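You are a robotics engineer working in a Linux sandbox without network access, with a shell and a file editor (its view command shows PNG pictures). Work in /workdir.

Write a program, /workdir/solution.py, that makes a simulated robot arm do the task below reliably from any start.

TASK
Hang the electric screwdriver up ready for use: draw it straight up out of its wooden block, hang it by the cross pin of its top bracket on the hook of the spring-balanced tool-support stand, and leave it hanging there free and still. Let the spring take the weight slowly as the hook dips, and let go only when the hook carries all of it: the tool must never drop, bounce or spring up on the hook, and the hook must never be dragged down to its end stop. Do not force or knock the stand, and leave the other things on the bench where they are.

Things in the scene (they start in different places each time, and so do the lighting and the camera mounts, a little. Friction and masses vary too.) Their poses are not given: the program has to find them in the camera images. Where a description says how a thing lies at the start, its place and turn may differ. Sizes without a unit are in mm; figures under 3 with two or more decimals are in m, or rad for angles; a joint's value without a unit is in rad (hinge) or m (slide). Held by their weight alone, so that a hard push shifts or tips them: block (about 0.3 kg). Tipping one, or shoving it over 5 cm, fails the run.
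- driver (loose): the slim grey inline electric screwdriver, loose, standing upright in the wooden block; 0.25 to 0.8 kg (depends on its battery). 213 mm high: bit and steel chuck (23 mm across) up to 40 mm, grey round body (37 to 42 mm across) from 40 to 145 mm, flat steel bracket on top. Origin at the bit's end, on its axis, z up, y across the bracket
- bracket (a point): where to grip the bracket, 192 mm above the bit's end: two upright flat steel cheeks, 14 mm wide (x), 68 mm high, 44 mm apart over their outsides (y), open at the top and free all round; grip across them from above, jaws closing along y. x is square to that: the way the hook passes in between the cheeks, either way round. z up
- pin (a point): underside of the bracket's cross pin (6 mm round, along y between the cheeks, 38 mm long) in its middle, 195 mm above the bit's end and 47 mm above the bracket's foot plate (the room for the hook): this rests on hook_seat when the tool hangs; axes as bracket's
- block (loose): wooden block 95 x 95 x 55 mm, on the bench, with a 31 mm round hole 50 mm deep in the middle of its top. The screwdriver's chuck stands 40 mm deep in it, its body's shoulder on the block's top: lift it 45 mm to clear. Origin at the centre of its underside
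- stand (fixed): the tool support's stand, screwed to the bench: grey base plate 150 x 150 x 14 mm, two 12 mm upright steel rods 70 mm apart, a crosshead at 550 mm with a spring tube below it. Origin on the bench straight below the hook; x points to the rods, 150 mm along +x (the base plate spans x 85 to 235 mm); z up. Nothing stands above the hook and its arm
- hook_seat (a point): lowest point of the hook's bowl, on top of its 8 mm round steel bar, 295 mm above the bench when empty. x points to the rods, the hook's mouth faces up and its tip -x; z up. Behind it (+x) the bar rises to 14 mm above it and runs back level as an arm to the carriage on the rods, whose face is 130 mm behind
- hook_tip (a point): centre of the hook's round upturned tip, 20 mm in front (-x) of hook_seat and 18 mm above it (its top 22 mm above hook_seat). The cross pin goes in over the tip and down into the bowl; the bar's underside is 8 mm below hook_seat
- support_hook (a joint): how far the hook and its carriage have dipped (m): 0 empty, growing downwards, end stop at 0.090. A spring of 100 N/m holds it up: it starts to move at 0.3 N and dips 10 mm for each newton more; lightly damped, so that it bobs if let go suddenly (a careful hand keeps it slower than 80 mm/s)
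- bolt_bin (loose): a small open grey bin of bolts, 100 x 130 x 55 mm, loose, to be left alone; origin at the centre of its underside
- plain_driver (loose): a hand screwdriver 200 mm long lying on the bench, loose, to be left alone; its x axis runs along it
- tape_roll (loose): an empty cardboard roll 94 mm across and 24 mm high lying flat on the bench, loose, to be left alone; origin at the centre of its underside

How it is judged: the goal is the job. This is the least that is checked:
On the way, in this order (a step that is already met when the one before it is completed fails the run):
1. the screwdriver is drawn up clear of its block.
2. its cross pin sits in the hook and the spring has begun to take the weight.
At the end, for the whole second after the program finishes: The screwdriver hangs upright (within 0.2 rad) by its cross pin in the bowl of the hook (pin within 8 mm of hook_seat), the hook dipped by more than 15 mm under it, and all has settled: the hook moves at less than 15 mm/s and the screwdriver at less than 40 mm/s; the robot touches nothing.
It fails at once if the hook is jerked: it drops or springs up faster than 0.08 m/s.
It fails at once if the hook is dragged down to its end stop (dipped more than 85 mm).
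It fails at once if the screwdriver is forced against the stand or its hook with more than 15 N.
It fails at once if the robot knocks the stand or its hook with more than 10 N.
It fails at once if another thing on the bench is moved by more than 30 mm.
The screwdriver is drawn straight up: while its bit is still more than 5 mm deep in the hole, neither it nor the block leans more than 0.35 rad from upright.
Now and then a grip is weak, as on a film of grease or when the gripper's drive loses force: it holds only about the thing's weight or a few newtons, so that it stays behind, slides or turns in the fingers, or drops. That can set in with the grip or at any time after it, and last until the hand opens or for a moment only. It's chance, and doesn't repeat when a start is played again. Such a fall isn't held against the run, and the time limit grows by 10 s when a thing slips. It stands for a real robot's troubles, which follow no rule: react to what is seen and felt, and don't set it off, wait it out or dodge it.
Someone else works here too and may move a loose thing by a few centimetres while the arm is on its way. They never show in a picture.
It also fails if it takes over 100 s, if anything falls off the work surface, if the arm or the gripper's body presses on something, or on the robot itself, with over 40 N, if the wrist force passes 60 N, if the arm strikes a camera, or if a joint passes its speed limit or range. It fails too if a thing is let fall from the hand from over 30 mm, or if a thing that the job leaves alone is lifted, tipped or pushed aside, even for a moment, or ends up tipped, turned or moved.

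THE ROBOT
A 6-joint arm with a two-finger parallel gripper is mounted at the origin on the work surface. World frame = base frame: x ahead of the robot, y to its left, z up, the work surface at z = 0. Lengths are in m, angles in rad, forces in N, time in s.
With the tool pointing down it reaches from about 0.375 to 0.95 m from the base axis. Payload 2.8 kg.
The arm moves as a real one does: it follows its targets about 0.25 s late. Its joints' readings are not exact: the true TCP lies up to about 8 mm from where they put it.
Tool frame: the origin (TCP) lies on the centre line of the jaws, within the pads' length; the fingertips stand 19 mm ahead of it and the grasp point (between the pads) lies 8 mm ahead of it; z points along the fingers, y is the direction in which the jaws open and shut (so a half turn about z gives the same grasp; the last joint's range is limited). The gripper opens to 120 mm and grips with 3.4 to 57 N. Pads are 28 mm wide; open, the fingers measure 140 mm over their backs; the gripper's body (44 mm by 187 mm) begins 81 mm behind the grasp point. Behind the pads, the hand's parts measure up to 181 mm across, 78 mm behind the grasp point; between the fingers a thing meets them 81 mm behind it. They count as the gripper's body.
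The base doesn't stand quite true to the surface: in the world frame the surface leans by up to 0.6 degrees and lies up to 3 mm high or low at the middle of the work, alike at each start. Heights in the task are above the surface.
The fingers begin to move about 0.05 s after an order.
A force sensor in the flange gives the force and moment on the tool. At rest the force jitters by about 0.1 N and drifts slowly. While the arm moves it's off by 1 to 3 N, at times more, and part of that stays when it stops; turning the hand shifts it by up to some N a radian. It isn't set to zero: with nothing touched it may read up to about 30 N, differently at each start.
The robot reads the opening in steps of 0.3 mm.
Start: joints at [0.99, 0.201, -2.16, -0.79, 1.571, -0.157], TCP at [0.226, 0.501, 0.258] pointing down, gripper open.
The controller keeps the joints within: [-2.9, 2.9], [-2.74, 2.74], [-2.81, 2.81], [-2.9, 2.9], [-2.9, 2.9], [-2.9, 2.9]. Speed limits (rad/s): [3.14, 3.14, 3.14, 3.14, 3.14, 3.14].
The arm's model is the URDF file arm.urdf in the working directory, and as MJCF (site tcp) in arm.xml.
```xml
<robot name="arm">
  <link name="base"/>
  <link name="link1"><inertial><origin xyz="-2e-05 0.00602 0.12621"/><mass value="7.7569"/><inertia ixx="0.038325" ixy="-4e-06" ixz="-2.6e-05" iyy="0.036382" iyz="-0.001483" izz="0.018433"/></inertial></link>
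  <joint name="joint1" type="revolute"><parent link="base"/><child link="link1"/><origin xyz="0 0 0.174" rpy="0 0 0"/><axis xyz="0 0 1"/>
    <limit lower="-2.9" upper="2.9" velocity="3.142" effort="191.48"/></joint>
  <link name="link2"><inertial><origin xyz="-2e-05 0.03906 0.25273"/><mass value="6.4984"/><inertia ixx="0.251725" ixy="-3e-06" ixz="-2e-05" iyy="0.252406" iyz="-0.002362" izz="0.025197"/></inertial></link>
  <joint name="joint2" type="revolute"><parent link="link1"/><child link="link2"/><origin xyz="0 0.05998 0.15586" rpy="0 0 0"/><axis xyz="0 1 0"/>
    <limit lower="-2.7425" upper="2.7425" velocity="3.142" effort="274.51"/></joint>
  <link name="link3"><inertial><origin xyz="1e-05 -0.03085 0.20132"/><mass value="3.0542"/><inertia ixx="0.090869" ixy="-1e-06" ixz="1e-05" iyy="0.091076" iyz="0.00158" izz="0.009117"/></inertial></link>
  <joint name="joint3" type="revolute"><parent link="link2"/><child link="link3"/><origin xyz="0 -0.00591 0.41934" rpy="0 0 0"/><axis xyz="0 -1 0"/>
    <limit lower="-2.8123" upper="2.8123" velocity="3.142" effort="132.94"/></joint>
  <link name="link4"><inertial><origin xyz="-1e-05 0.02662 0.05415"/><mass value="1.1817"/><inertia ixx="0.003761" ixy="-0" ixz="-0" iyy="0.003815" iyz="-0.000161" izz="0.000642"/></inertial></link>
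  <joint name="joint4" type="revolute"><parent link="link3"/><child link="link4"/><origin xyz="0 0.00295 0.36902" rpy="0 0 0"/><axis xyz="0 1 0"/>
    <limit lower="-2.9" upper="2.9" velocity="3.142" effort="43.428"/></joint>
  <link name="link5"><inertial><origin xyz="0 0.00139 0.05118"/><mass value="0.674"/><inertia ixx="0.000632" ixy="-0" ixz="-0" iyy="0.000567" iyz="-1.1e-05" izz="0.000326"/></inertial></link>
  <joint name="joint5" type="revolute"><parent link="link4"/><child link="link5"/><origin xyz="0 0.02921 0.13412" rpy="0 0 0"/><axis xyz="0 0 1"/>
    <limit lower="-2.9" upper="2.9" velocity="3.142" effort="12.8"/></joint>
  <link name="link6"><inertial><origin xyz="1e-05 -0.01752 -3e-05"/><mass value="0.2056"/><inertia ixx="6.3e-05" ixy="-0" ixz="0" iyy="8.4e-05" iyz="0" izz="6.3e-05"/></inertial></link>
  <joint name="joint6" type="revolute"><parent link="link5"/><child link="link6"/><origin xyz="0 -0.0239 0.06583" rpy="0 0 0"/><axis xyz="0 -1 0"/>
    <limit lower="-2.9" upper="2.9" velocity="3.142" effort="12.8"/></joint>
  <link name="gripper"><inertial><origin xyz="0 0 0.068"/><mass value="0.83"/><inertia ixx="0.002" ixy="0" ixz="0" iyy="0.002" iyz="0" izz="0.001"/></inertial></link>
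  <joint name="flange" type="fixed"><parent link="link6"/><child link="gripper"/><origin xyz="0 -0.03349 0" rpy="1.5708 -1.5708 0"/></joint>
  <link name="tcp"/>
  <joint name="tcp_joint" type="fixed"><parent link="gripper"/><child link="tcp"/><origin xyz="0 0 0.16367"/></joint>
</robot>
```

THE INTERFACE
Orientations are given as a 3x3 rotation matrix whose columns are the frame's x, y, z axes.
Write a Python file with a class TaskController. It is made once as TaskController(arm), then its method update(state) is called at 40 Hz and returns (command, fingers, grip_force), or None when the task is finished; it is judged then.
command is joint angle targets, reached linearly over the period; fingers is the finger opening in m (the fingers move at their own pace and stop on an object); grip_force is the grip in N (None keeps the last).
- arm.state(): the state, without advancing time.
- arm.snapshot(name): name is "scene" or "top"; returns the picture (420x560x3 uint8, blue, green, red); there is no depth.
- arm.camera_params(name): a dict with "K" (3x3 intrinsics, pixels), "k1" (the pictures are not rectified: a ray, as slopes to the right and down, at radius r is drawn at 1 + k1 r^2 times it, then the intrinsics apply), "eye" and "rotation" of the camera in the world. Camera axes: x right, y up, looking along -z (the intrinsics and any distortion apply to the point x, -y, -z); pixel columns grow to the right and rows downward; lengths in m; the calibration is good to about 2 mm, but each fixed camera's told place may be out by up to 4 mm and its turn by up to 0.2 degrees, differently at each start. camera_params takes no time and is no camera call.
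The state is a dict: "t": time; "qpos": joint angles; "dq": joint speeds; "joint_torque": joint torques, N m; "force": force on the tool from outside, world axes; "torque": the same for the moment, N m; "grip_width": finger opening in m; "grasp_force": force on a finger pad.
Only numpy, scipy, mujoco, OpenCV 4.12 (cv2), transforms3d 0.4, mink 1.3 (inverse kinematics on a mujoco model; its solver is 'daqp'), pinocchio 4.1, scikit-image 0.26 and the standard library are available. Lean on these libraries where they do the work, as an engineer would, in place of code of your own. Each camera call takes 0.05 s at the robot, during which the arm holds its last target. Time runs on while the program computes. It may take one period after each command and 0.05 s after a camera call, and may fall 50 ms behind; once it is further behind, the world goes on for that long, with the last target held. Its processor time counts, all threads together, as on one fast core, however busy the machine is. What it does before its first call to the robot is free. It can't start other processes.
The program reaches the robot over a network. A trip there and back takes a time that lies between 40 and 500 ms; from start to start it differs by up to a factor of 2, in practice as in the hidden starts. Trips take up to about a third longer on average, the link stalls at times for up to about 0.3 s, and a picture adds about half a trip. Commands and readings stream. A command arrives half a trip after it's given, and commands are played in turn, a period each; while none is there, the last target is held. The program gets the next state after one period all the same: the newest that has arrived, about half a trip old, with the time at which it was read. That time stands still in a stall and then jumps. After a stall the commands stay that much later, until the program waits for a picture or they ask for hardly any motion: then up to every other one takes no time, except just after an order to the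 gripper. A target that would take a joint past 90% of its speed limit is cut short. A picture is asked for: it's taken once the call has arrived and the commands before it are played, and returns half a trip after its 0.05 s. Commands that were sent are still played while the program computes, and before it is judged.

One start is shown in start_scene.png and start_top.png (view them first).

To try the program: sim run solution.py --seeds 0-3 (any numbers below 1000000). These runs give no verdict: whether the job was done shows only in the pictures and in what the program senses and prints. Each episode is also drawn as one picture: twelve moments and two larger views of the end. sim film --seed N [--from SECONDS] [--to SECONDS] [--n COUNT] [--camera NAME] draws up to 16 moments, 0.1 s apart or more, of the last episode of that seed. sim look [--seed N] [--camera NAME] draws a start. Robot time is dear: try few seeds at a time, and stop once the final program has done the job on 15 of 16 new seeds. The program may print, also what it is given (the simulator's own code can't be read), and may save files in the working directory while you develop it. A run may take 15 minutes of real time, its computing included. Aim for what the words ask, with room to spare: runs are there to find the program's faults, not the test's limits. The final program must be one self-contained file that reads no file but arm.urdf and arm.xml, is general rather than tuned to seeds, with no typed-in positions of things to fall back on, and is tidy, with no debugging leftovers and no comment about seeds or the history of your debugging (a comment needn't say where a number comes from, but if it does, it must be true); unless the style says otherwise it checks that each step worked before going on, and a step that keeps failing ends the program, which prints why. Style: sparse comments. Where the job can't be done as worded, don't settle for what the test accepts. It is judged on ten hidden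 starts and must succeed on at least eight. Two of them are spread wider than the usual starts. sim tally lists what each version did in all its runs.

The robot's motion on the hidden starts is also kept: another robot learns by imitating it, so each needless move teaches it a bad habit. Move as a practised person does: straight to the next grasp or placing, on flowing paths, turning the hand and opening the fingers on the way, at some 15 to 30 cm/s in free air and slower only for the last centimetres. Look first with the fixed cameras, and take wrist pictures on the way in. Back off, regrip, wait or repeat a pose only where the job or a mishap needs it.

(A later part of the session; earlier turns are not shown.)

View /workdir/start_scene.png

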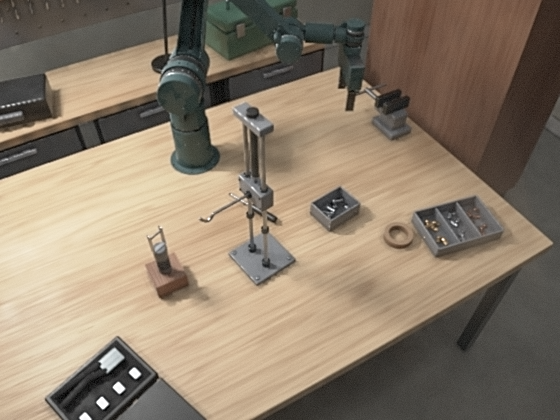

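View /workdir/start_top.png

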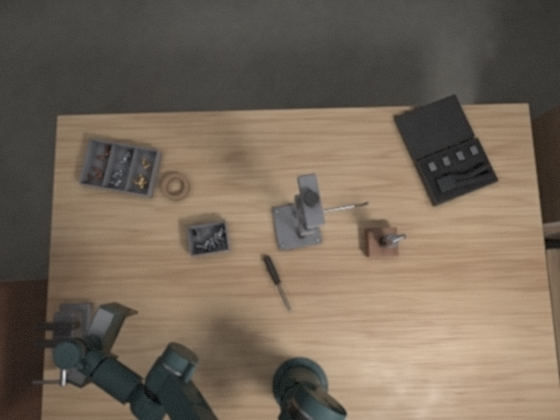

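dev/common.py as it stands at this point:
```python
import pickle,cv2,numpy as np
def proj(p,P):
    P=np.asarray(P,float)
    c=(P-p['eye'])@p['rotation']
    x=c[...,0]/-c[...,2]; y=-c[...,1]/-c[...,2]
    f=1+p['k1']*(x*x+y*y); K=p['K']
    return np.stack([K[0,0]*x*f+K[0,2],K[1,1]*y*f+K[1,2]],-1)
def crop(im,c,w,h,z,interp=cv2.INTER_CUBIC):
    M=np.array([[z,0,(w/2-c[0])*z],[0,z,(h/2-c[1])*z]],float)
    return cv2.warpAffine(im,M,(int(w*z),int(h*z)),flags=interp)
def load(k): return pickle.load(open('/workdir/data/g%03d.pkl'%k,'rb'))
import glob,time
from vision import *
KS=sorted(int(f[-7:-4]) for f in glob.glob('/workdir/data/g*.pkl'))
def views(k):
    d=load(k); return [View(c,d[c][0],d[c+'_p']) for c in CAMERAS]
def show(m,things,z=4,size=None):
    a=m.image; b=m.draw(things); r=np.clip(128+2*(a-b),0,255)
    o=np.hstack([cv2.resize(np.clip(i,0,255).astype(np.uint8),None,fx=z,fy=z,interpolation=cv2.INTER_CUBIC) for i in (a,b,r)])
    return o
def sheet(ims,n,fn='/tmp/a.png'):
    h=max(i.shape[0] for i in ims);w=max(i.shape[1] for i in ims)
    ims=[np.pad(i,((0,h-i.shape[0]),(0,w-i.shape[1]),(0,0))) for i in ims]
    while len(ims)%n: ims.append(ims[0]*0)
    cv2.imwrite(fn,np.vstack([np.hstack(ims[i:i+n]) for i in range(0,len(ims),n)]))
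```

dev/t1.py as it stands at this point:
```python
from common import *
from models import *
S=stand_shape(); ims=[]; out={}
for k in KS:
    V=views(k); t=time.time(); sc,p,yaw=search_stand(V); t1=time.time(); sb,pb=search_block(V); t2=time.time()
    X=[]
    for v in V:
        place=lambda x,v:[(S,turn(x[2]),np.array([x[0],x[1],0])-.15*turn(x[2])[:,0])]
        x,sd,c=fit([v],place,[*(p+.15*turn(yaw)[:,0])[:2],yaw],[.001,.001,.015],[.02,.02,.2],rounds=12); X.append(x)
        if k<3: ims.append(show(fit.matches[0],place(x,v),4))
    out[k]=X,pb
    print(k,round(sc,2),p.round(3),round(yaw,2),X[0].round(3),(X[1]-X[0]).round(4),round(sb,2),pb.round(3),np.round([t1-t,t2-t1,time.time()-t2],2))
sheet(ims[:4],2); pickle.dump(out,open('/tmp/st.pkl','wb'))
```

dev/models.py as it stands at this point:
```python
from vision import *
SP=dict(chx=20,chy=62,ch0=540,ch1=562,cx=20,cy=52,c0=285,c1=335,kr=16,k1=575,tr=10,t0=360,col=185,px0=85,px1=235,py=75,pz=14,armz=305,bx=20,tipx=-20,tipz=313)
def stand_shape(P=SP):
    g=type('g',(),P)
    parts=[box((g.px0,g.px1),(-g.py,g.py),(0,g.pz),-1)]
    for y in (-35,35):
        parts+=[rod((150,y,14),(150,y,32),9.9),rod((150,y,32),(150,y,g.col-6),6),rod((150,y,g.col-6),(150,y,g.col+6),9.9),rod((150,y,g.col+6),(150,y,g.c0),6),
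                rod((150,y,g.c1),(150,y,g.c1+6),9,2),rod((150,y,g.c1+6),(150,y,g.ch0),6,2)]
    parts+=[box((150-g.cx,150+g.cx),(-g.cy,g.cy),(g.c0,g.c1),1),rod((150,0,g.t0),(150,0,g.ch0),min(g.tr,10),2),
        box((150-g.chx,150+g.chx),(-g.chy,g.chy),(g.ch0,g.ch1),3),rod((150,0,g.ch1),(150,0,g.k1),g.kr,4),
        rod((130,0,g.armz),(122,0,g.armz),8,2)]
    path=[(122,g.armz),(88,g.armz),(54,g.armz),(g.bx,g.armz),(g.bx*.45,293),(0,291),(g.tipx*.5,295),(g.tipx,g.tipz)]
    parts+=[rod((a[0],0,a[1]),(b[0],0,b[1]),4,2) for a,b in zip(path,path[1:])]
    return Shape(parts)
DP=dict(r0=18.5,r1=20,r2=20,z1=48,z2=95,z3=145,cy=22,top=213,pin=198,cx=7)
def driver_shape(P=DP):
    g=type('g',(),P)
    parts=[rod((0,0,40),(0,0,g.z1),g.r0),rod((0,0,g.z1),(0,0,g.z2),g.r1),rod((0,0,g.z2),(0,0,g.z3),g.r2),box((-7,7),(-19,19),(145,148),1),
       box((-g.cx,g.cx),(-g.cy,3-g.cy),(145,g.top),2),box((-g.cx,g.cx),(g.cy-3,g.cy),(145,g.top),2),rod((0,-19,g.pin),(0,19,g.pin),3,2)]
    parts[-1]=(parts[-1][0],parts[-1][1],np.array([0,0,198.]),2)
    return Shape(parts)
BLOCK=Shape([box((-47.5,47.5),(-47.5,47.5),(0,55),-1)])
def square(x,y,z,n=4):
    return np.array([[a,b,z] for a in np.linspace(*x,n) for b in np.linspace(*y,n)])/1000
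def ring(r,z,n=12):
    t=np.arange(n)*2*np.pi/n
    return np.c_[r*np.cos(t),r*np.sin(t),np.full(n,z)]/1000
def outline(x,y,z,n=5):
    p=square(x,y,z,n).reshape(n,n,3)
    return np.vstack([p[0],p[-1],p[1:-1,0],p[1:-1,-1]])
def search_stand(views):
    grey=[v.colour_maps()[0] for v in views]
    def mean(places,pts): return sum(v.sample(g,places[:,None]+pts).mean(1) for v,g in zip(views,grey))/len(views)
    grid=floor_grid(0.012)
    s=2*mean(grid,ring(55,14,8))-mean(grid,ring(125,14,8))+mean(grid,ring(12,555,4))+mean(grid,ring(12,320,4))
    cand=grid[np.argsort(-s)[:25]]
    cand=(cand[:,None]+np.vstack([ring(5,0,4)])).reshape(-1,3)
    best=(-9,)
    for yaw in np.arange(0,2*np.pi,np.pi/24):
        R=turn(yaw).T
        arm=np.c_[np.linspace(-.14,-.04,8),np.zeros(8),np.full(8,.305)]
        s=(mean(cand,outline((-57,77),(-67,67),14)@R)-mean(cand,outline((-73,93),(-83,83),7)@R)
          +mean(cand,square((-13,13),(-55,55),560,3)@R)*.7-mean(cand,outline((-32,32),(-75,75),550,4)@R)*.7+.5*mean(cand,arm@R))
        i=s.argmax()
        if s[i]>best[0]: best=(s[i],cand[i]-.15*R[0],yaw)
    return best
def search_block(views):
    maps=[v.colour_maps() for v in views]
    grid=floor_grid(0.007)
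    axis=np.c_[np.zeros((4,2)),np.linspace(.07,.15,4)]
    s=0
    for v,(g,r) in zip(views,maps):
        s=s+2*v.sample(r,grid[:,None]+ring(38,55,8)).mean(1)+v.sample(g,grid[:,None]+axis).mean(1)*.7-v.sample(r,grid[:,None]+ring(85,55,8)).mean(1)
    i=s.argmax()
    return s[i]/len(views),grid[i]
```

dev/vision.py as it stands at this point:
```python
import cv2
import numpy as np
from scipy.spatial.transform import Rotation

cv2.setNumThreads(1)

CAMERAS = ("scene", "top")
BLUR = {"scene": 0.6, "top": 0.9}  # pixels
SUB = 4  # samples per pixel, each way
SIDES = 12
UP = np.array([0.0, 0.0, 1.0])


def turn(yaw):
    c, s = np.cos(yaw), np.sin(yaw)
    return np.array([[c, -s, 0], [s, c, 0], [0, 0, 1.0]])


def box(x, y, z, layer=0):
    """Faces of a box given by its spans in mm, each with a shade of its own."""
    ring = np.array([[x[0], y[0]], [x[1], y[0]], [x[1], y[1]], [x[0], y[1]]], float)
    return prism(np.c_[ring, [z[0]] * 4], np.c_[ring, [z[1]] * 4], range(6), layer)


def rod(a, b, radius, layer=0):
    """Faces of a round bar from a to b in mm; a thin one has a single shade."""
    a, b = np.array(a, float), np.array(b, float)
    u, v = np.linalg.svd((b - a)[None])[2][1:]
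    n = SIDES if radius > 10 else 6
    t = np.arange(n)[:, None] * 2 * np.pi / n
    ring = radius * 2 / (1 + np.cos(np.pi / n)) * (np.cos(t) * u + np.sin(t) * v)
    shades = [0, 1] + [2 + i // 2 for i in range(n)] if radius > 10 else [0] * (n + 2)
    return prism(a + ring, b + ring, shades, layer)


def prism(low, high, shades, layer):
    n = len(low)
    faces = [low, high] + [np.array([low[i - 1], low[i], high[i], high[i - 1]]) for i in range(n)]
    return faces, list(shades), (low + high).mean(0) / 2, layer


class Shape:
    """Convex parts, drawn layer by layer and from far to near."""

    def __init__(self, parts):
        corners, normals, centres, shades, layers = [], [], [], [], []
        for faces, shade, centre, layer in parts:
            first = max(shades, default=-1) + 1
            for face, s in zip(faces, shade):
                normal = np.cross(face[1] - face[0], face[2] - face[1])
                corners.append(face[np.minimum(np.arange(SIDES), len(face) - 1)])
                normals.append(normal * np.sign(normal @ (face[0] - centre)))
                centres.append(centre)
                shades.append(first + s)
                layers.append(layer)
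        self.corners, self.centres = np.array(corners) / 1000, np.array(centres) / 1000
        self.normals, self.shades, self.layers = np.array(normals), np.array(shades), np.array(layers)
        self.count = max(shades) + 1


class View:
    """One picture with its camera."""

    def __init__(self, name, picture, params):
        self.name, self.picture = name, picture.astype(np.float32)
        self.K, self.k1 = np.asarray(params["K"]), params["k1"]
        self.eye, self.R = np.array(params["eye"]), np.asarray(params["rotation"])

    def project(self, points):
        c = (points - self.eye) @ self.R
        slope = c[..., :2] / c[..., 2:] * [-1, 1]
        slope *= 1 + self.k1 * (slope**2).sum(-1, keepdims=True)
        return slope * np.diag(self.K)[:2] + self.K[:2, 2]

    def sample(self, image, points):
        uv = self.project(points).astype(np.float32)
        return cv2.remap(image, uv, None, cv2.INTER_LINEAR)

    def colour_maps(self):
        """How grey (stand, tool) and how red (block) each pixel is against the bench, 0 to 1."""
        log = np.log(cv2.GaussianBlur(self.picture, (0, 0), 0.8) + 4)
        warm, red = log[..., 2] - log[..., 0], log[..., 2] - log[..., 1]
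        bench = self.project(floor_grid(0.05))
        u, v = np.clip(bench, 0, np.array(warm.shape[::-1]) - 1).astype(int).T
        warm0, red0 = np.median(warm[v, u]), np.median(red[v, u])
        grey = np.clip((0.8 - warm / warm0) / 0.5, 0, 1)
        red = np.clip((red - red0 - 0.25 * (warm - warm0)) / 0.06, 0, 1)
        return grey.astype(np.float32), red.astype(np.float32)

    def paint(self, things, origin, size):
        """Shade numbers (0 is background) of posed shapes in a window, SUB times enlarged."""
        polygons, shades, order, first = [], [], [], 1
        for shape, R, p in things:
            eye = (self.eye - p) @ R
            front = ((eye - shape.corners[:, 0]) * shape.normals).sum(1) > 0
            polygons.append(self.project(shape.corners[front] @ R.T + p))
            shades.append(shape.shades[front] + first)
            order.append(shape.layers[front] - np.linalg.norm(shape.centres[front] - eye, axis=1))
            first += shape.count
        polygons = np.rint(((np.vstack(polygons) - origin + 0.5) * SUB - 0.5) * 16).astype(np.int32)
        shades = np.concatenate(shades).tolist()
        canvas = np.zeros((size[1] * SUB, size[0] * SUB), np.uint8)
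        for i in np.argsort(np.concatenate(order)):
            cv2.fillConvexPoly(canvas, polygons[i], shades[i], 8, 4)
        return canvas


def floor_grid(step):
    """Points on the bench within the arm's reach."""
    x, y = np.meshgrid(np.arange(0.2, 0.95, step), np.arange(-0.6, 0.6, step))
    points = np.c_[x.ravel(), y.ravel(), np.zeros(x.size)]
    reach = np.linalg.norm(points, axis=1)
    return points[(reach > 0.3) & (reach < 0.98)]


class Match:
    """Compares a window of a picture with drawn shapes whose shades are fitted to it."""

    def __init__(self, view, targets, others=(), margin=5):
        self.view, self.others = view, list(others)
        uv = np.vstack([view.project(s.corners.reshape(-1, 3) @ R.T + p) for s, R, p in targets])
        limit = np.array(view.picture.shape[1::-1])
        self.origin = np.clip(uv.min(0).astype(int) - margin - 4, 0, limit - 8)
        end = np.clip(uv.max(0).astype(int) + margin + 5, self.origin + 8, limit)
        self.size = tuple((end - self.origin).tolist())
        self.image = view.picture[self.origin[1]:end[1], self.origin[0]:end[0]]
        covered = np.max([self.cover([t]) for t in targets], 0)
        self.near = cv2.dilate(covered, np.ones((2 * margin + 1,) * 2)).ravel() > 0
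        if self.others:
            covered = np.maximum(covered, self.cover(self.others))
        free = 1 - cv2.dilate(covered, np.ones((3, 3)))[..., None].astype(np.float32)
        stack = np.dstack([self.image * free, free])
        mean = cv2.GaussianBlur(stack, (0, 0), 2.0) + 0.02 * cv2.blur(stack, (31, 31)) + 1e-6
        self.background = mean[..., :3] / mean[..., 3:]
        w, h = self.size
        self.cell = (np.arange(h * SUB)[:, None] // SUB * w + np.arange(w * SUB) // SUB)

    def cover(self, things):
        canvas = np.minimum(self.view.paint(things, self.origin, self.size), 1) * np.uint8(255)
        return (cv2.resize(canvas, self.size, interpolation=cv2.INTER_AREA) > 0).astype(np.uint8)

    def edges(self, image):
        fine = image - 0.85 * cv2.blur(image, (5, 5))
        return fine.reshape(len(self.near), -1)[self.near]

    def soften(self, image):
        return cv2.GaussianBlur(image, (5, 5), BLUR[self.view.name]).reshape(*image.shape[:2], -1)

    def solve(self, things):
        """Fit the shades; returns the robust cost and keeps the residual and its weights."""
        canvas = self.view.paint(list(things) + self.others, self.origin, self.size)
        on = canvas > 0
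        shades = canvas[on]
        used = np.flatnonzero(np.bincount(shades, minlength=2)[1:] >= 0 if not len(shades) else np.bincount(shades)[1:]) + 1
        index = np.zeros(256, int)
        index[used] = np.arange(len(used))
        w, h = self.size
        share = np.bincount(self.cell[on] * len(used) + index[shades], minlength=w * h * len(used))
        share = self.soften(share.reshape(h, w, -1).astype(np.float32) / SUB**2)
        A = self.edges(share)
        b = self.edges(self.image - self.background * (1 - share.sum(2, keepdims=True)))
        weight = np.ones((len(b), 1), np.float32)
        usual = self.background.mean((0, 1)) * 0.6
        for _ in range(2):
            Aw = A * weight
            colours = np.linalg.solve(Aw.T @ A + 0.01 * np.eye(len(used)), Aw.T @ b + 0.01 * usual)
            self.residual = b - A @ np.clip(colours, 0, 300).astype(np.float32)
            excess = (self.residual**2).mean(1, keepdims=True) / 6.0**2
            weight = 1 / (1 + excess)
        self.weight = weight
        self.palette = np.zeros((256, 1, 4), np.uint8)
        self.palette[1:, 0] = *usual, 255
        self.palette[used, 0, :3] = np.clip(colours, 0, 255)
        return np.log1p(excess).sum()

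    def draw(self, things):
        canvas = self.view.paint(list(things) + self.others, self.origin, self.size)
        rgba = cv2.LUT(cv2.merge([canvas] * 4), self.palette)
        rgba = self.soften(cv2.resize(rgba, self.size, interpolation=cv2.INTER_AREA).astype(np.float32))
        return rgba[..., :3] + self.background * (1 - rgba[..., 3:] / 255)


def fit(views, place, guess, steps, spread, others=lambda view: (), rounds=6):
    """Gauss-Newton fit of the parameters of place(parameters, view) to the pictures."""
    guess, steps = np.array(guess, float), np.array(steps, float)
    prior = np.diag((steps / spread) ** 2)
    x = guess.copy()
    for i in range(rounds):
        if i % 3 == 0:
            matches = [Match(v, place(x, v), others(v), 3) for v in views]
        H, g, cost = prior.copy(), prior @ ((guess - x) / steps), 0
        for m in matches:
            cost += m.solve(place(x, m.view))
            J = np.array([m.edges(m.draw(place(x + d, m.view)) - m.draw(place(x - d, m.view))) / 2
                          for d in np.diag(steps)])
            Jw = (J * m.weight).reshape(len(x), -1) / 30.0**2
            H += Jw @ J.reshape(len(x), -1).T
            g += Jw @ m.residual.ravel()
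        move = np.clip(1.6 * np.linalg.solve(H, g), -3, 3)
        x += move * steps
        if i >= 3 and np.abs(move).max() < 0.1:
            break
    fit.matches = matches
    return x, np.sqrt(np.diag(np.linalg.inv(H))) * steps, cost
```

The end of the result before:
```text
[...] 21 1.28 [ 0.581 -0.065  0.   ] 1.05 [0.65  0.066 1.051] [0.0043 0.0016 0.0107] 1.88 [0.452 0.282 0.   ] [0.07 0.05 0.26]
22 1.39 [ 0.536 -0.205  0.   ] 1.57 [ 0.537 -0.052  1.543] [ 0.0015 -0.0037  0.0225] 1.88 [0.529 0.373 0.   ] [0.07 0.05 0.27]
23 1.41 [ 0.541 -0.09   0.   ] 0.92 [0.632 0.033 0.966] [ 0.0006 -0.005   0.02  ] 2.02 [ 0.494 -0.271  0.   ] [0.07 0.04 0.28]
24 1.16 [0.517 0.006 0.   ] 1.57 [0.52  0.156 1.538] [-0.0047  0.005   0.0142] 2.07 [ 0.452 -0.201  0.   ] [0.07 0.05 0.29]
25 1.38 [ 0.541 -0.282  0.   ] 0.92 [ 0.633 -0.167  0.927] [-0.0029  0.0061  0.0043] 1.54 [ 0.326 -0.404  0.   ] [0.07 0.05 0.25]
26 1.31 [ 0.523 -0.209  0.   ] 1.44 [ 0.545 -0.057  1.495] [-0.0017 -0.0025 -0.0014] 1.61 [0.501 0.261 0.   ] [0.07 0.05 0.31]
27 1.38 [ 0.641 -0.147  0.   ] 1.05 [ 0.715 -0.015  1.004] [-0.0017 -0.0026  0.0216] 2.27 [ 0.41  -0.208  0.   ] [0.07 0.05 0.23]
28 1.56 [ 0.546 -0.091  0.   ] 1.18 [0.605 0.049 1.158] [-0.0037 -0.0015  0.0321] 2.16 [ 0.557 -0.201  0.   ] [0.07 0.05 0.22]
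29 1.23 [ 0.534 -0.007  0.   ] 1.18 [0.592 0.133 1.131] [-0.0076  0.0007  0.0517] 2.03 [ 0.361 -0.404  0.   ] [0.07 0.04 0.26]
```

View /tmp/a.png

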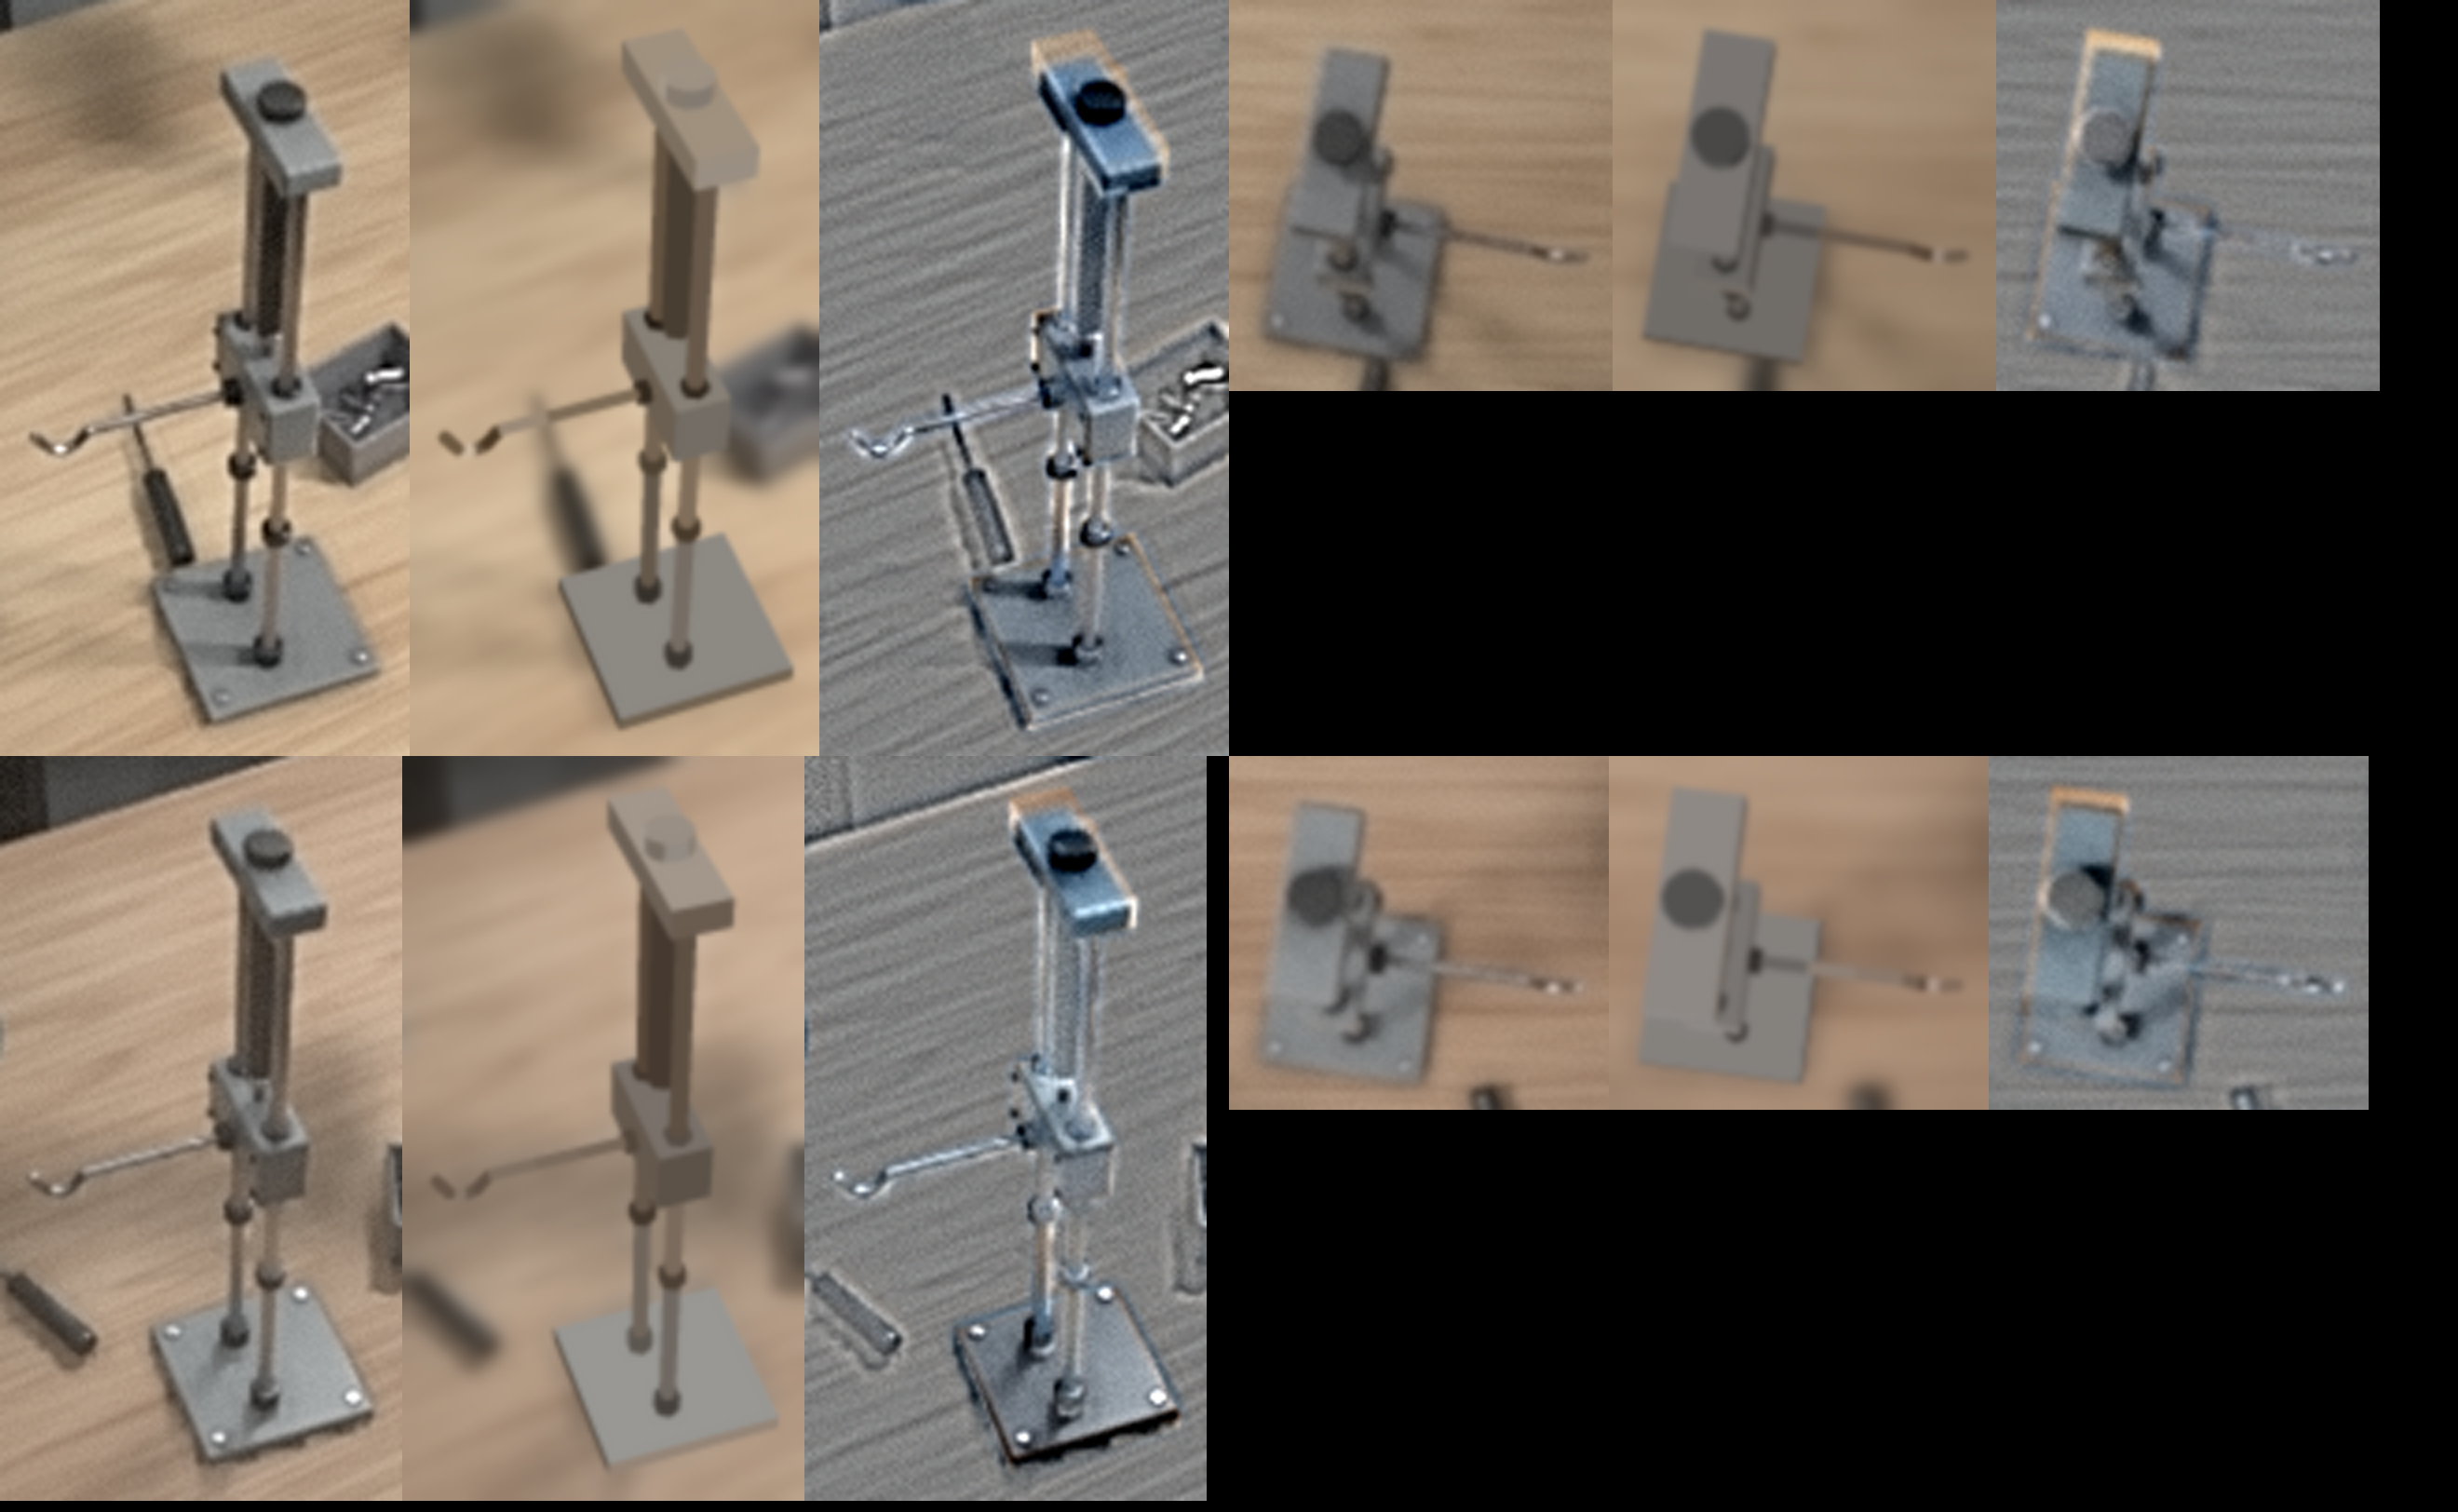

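```bash
cd /workdir; sed -i 's/chx=20,chy=62,ch0=540,ch1=562/chx=18,chy=54,ch0=532,ch1=551/; s/kr=16,k1=575/kr=15,k1=562/' dev/models.py
cat > dev/t2.py <<'E'
from common import *
from models import *
import vision
from multiprocessing import Pool
st=pickle.load(open('/tmp/st.pkl','rb')); ks=[k for k in KS if k not in (2,14)][:24]
VV={k:views(k) for k in ks}
def pose(x,P):
    T=Rotation.from_rotvec([P['rx']*1e-3,P['ry']*1e-3,0]).as_matrix()
    R=T@turn(x[2]); p=T@(np.array([x[0]-.55,x[1],0]))+[.55,0,P['z0']*1e-3]
    return R,p-.15*R[:,0]
def work(a):
    k,P,X,keys=a; S=stand_shape(P); G=[]; XX=[]
    BLUR.update(scene=P['bs']/10,top=P['bt']/10)
    alts=[[dict(P,**{q:P[q]+s}) for s in (-1,0,1)] for q in keys]
    alts=[[(stand_shape(Q),Q) for Q in a] for a in alts]
    for v,x in zip(VV[k],X):
        BLUR.update(scene=P['bs']/10,top=P['bt']/10)
        x,sd,c=fit([v],lambda x,v:[(S,*pose(x,P))],x,[.001,.001,.015],[.02,.02,.2]); XX.append(x)
        m=fit.matches[0]; r=[]
        for a in alts:
            rr=[]
            for s,Q in a:
                BLUR.update(scene=Q['bs']/10,top=Q['bt']/10); rr.append(m.solve([(s,*pose(x,Q))]))
            r.append(rr)
        G.append(r)
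    return XX,np.sum(G,0)
P=dict(SP,rx=0,ry=0,z0=0,bs=5,bt=9); keys=[k for k in P if k not in('px0','px1','py','pz','z0')]
X={k:st[k][0] for k in ks}
with Pool(4) as pool:
  for it in range(14):
    res=pool.map(work,[(k,P,X[k],keys) for k in ks])
    for k,r in zip(ks,res): X[k]=r[0]
    G=sum(r[1] for r in res)
    for q,(a,b,c) in zip(keys,G):
        P[q]=round(float(P[q]+np.clip((a-c)/2/max(a+c-2*b,1e-3),-1.5,1.5)*(.3 if q in('bs','bt') else 1)),1)
    print(round(G[0,1]),P,flush=True)
D=np.array([X[k][1]-X[k][0] for k in ks]); print(D.mean(0),D.std(0))
pickle.dump((P,X),open('/tmp/sp.pkl','wb'))
BLUR.update(scene=P['bs']/10,top=P['bt']/10);S=stand_shape(P);ims=[]
for k in ks[:4:2]:
  for v,x in zip(VV[k],X[k]):
    T=[(S,*pose(x,P))]; m=Match(v,T); m.solve(T); ims.append(show(m,T,3))
sheet(ims,2)
E
export OPENBLAS_NUM_THREADS=1; time python3 dev/t2.py
```

View /tmp/a.png

```text
190798 {'chx': 18.7, 'chy': 55.5, 'ch0': 530.5, 'ch1': 549.5, 'cx': 18.5, 'cy': 50.5, 'c0': 283.5, 'c1': 334.0, 'kr': 15.6, 'k1': 560.5, 'tr': 8.5, 't0': 361.5, 'col': 183.5, 'px0': 85, 'px1': 235, 'py': 75, 'pz': 14, 'armz': 305.0, 'bx': 18.5, 'tipx': -19.3, 'tipz': 311.5, 'rx': -0.3, 'ry': 1.5, 'z0': 0, 'bs': 5.4, 'bt': 9.4}
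175998 {'chx': 18.6, 'chy': 54.8, 'ch0': 529.5, 'ch1': 548.4, 'cx': 18.7, 'cy': 51.1, 'c0': 282.0, 'c1': 334.0, 'kr': 15.2, 'k1': 560.0, 'tr': 8.5, 't0': 363.0, 'col': 182.0, 'px0': 85, 'px1': 235, 'py': 75, 'pz': 14, 'armz': 305.0, 'bx': 17.0, 'tipx': -19.2, 'tipz': 310.7, 'rx': -0.4, 'ry': 2.3, 'z0': 0, 'bs': 5.8, 'bt': 9.8}
170842 {'chx': 18.6, 'chy': 54.2, 'ch0': 528.9, 'ch1': 548.0, 'cx': 18.6, 'cy': 51.1, 'c0': 280.5, 'c1': 333.9, 'kr': 15.1, 'k1': 560.2, 'tr': 8.6, 't0': 362.4, 'col': 180.5, 'px0': 85, 'px1': 235, 'py': 75, 'pz': 14, 'armz': 304.8, 'bx': 16.9, 'tipx': -19.1, 'tipz': 310.0, 'rx': -0.5, 'ry': 2.9, 'z0': 0, 'bs': 6.0, 'bt': 10.2}
167579 {'chx': 18.6, 'chy': 54.1, 'ch0': 528.5, 'ch1': 547.9, 'cx': 18.5, 'cy': 50.9, 'c0': 279.0, 'c1': 333.7, 'kr': 15.0, 'k1': 560.3, 'tr': 8.6, 't0': 362.2, 'col': 179.0, 'px0': 85, 'px1': 235, 'py': 75, 'pz': 14, 'armz': 304.6, 'bx': 17.0, 'tipx': -18.9, 'tipz': 309.6, 'rx': -0.6, 'ry': 3.5, 'z0': 0, 'bs': 6.2, 'bt': 10.6}
165316 {'chx': 18.6, 'chy': 53.9, 'ch0': 528.4, 'ch1': 547.8, 'cx': 18.4, 'cy': 50.7, 'c0': 278.4, 'c1': 333.4, 'kr': 14.9, 'k1': 560.3, 'tr': 8.6, 't0': 361.8, 'col': 178.5, 'px0': 85, 'px1': 235, 'py': 75, 'pz': 14, 'armz': 304.4, 'bx': 17.1, 'tipx': -18.9, 'tipz': 308.4, 'rx': -0.7, 'ry': 4.0, 'z0': 0, 'bs': 6.3, 'bt': 11.0}
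164230 {'chx': 18.6, 'chy': 53.8, 'ch0': 528.1, 'ch1': 547.7, 'cx': 18.4, 'cy': 50.6, 'c0': 277.9, 'c1': 333.3, 'kr': 14.9, 'k1': 560.3, 'tr': 8.6, 't0': 361.6, 'col': 178.1, 'px0': 85, 'px1': 235, 'py': 75, 'pz': 14, 'armz': 304.3, 'bx': 17.1, 'tipx': -18.5, 'tipz': 308.5, 'rx': -0.8, 'ry': 4.4, 'z0': 0, 'bs': 6.4, 'bt': 11.3}
163485 {'chx': 18.6, 'chy': 53.7, 'ch0': 528.0, 'ch1': 547.6, 'cx': 18.4, 'cy': 50.5, 'c0': 277.7, 'c1': 333.2, 'kr': 14.9, 'k1': 560.3, 'tr': 8.6, 't0': 361.6, 'col': 178.0, 'px0': 85, 'px1': 235, 'py': 75, 'pz': 14, 'armz': 304.2, 'bx': 17.1, 'tipx': -18.6, 'tipz': 308.0, 'rx': -0.9, 'ry': 4.7, 'z0': 0, 'bs': 6.5, 'bt': 11.5}
163133 {'chx': 18.6, 'chy': 53.7, 'ch0': 527.9, 'ch1': 547.6, 'cx': 18.4, 'cy': 50.4, 'c0': 277.5, 'c1': 333.1, 'kr': 14.9, 'k1': 560.3, 'tr': 8.6, 't0': 361.5, 'col': 177.9, 'px0': 85, 'px1': 235, 'py': 75, 'pz': 14, 'armz': 304.2, 'bx': 17.1, 'tipx': -18.3, 'tipz': 308.4, 'rx': -1.0, 'ry': 4.9, 'z0': 0, 'bs': 6.6, 'bt': 11.6}
163012 {'chx': 18.6, 'chy': 53.6, 'ch0': 528.0, 'ch1': 547.6, 'cx': 18.4, 'cy': 50.4, 'c0': 277.4, 'c1': 333.1, 'kr': 14.9, 'k1': 560.3, 'tr': 8.6, 't0': 361.4, 'col': 177.9, 'px0': 85, 'px1': 235, 'py': 75, 'pz': 14, 'armz': 304.1, 'bx': 17.1, 'tipx': -18.6, 'tipz': 307.4, 'rx': -1.0, 'ry': 5.1, 'z0': 0, 'bs': 6.6, 'bt': 11.7}
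162970 {'chx': 18.6, 'chy': 53.6, 'ch0': 528.0, 'ch1': 547.6, 'cx': 18.4, 'cy': 50.3, 'c0': 277.4, 'c1': 333.2, 'kr': 14.9, 'k1': 560.3, 'tr': 8.6, 't0': 361.4, 'col': 177.8, 'px0': 85, 'px1': 235, 'py': 75, 'pz': 14, 'armz': 304.1, 'bx': 17.1, 'tipx': -18.1, 'tipz': 308.1, 'rx': -1.1, 'ry': 5.2, 'z0': 0, 'bs': 6.6, 'bt': 11.8}
162804 {'chx': 18.6, 'chy': 53.6, 'ch0': 528.0, 'ch1': 547.6, 'cx': 18.4, 'cy': 50.3, 'c0': 277.4, 'c1': 333.2, 'kr': 14.9, 'k1': 560.3, 'tr': 8.6, 't0': 361.5, 'col': 177.9, 'px0': 85, 'px1': 235, 'py': 75, 'pz': 14, 'armz': 304.1, 'bx': 17.0, 'tipx': -18.3, 'tipz': 307.8, 'rx': -1.1, 'ry': 5.3, 'z0': 0, 'bs': 6.6, 'bt': 11.8}
162787 {'chx': 18.6, 'chy': 53.6, 'ch0': 528.0, 'ch1': 547.6, 'cx': 18.4, 'cy': 50.3, 'c0': 277.4, 'c1': 333.2, 'kr': 14.9, 'k1': 560.4, 'tr': 8.6, 't0': 361.5, 'col': 177.9, 'px0': 85, 'px1': 235, 'py': 75, 'pz': 14, 'armz': 304.1, 'bx': 17.1, 'tipx': -18.2, 'tipz': 307.9, 'rx': -1.2, 'ry': 5.4, 'z0': 0, 'bs': 6.6, 'bt': 11.8}
162742 {'chx': 18.6, 'chy': 53.6, 'ch0': 528.0, 'ch1': 547.6, 'cx': 18.4, 'cy': 50.3, 'c0': 277.4, 'c1': 333.2, 'kr': 14.9, 'k1': 560.4, 'tr': 8.6, 't0': 361.5, 'col': 177.9, 'px0': 85, 'px1': 235, 'py': 75, 'pz': 14, 'armz': 304.1, 'bx': 17.1, 'tipx': -18.2, 'tipz': 307.8, 'rx': -1.2, 'ry': 5.5, 'z0': 0, 'bs': 6.6, 'bt': 11.8}
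162730 {'chx': 18.6, 'chy': 53.6, 'ch0': 528.0, 'ch1': 547.6, 'cx': 18.4, 'cy': 50.3, 'c0': 277.4, 'c1': 333.2, 'kr': 14.9, 'k1': 560.4, 'tr': 8.6, 't0': 361.6, 'col': 177.9, 'px0': 85, 'px1': 235, 'py': 75, 'pz': 14, 'armz': 304.1, 'bx': 16.9, 'tipx': -18.1, 'tipz': 307.8, 'rx': -1.2, 'ry': 5.5, 'z0': 0, 'bs': 6.6, 'bt': 11.8}
[ 0.00026376 -0.00047038  0.005372  ] [0.00480994 0.00382227 0.00593551]

real	1m35.853s
user	6m1.647s
sys	0m2.087s
```

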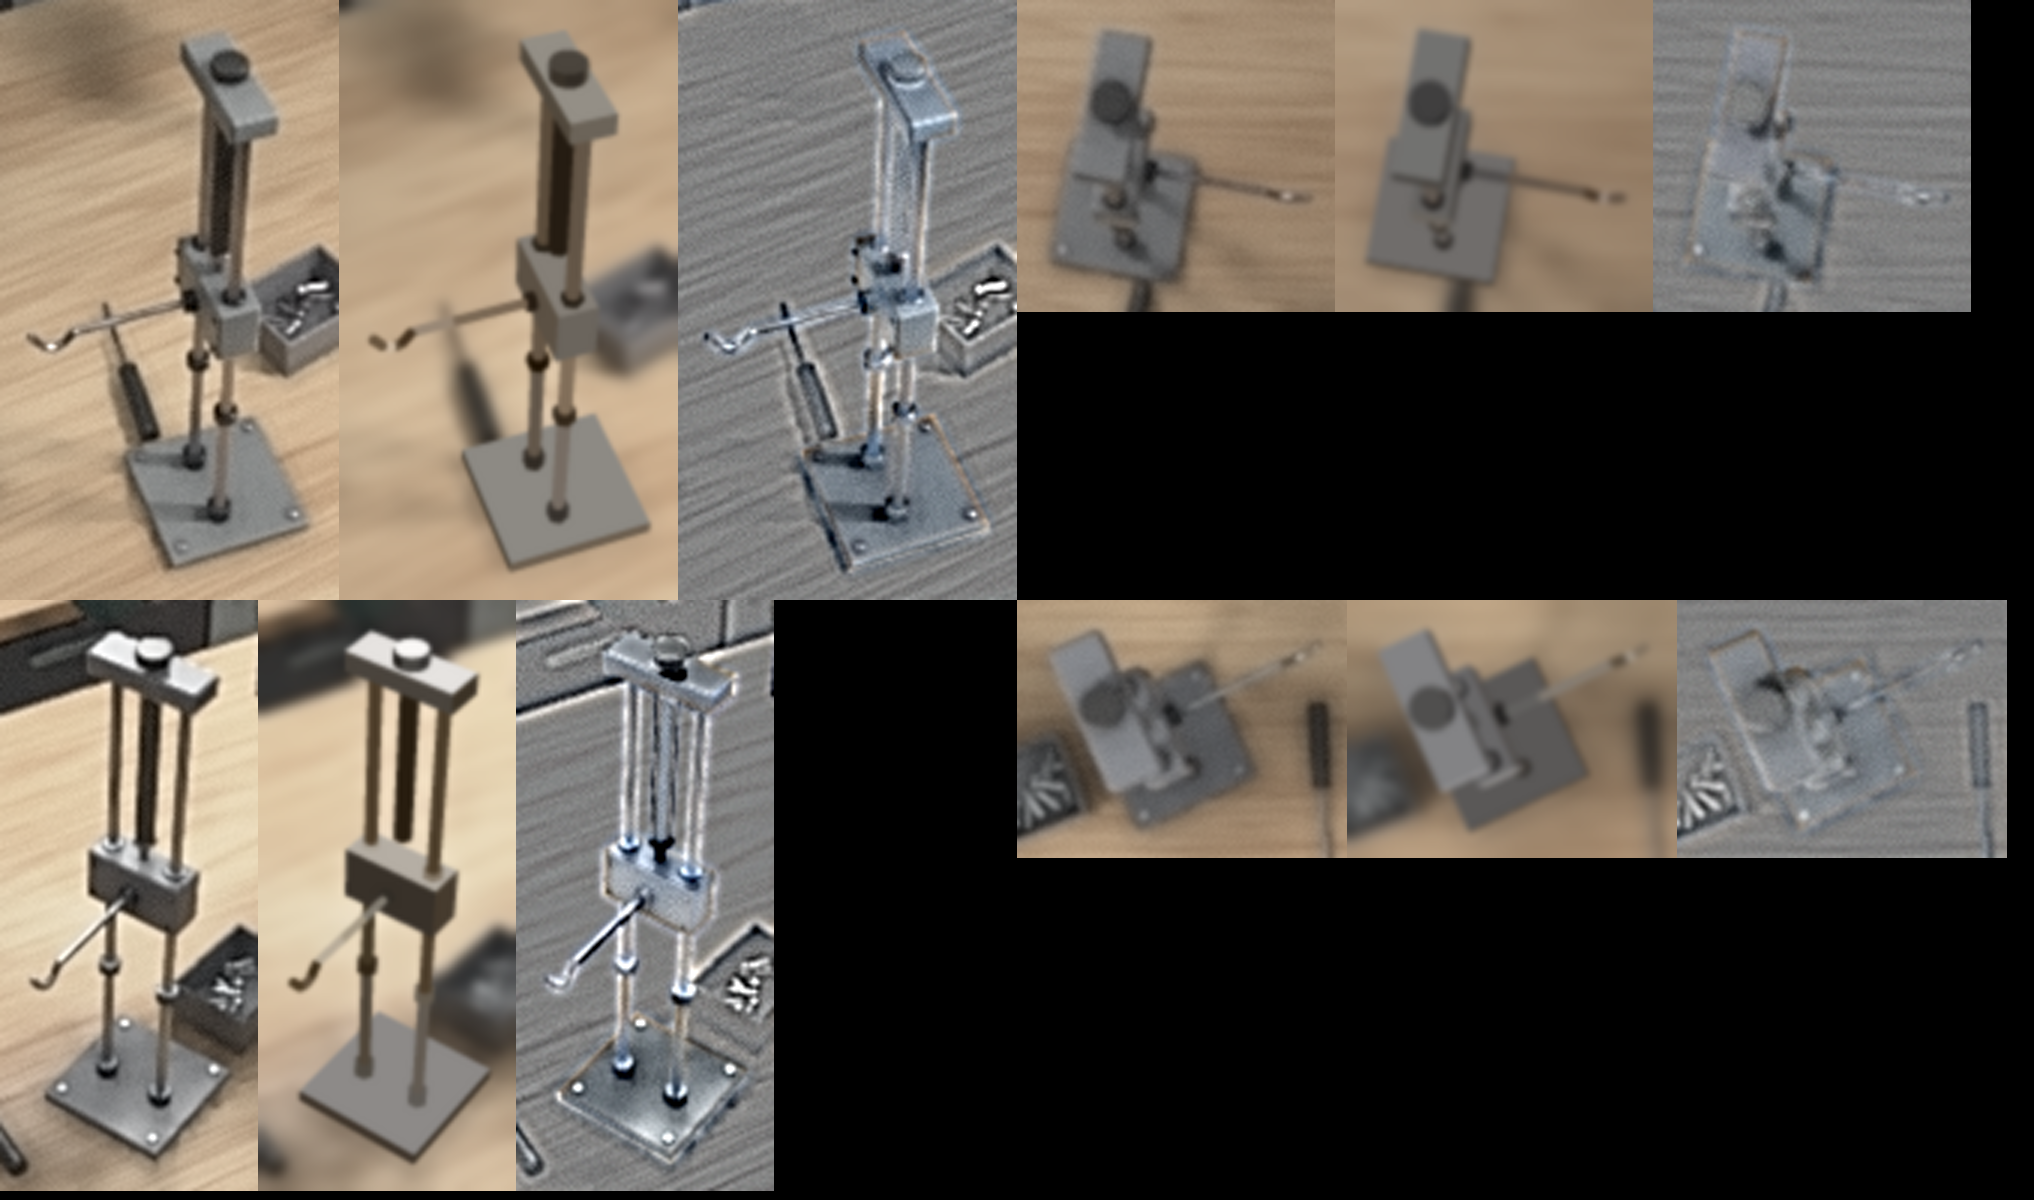

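```bash
cd /workdir; python3 - <<'E'
s=open('dev/vision.py').read()
s=s.replace('''BLUR = {"scene": 0.6, "top": 0.9}  # pixels''','''BLUR = {"scene": [0.7,0.5,1.5], "top": [1.15,0,1.5]}''')
s=s.replace('''        return cv2.GaussianBlur(image, (5, 5), BLUR[self.view.name]).reshape(*image.shape[:2], -1)''','''        s,a,s2=BLUR[self.view.name]
        k=((1+a)*cv2.getGaussianKernel(7,s)-a*cv2.getGaussianKernel(7,s2)).astype(np.float32)
        return cv2.sepFilter2D(image,-1,k,k).reshape(*image.shape[:2], -1)''')
open('dev/vision.py','w').write(s)
s=open('dev/models.py').read()
import re
s=re.sub(r"SP=dict.*\n","SP=dict(chx=18.6,chy=53.6,ch0=528,ch1=547.6,cx=18.4,cy=50.3,c0=277.4,c1=333.2,kr=15,k1=560.4,tr=8.6,t0=361.5,col=178,px0=85,px1=235,py=75,pz=14,armz=304.5,bx=17,tipx=-19,tipz=310)\n",s)
s+='''
def bench(x,y,z,yaw,P=dict(rx=-1.2,ry=5.5,z0=0)):
    T=Rotation.from_rotvec([P['rx']*1e-3,P['ry']*1e-3,0]).as_matrix()
    return T@turn(yaw),T@(np.array([x-.55,y,z]))+[.55,0,P['z0']*1e-3]
def spose(x):
    R,p=bench(x[0],x[1],0,x[2]); return R,p-.15*R[:,0]
'''
open('dev/models.py','w').write(s)
E
cat > dev/t3.py <<'E'
from common import *
from models import *
from scipy.optimize import minimize
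P,X=pickle.load(open('/tmp/sp.pkl','rb')); S=stand_shape()
for ci,c in enumerate(CAMERAS):
    M=[]
    for k in list(X)[:12]:
        T=[(S,*spose(X[k][ci]))]; M.append((Match(views(k)[ci],T),T))
    def f(b):
        BLUR[c]=list(b); return sum(m.solve(T) for m,T in M)
    r=minimize(f,[.8,.5,1.5] if ci==0 else [1.1,.1,1.5],method='Nelder-Mead',options=dict(maxfev=90)); print(c,r.x,r.fun,f([.66 if ci==0 else 1.18,0,1]))
E
export OPENBLAS_NUM_THREADS=1; time python3 dev/t3.py
```

```text
scene [0.7837876  0.37213626 1.56966296] 76224.3671875 76635.336
top [1.18007669 0.09198537 1.18013341] 14995.8359375 14995.838

real	0m14.255s
user	0m13.276s
sys	0m0.757s
```

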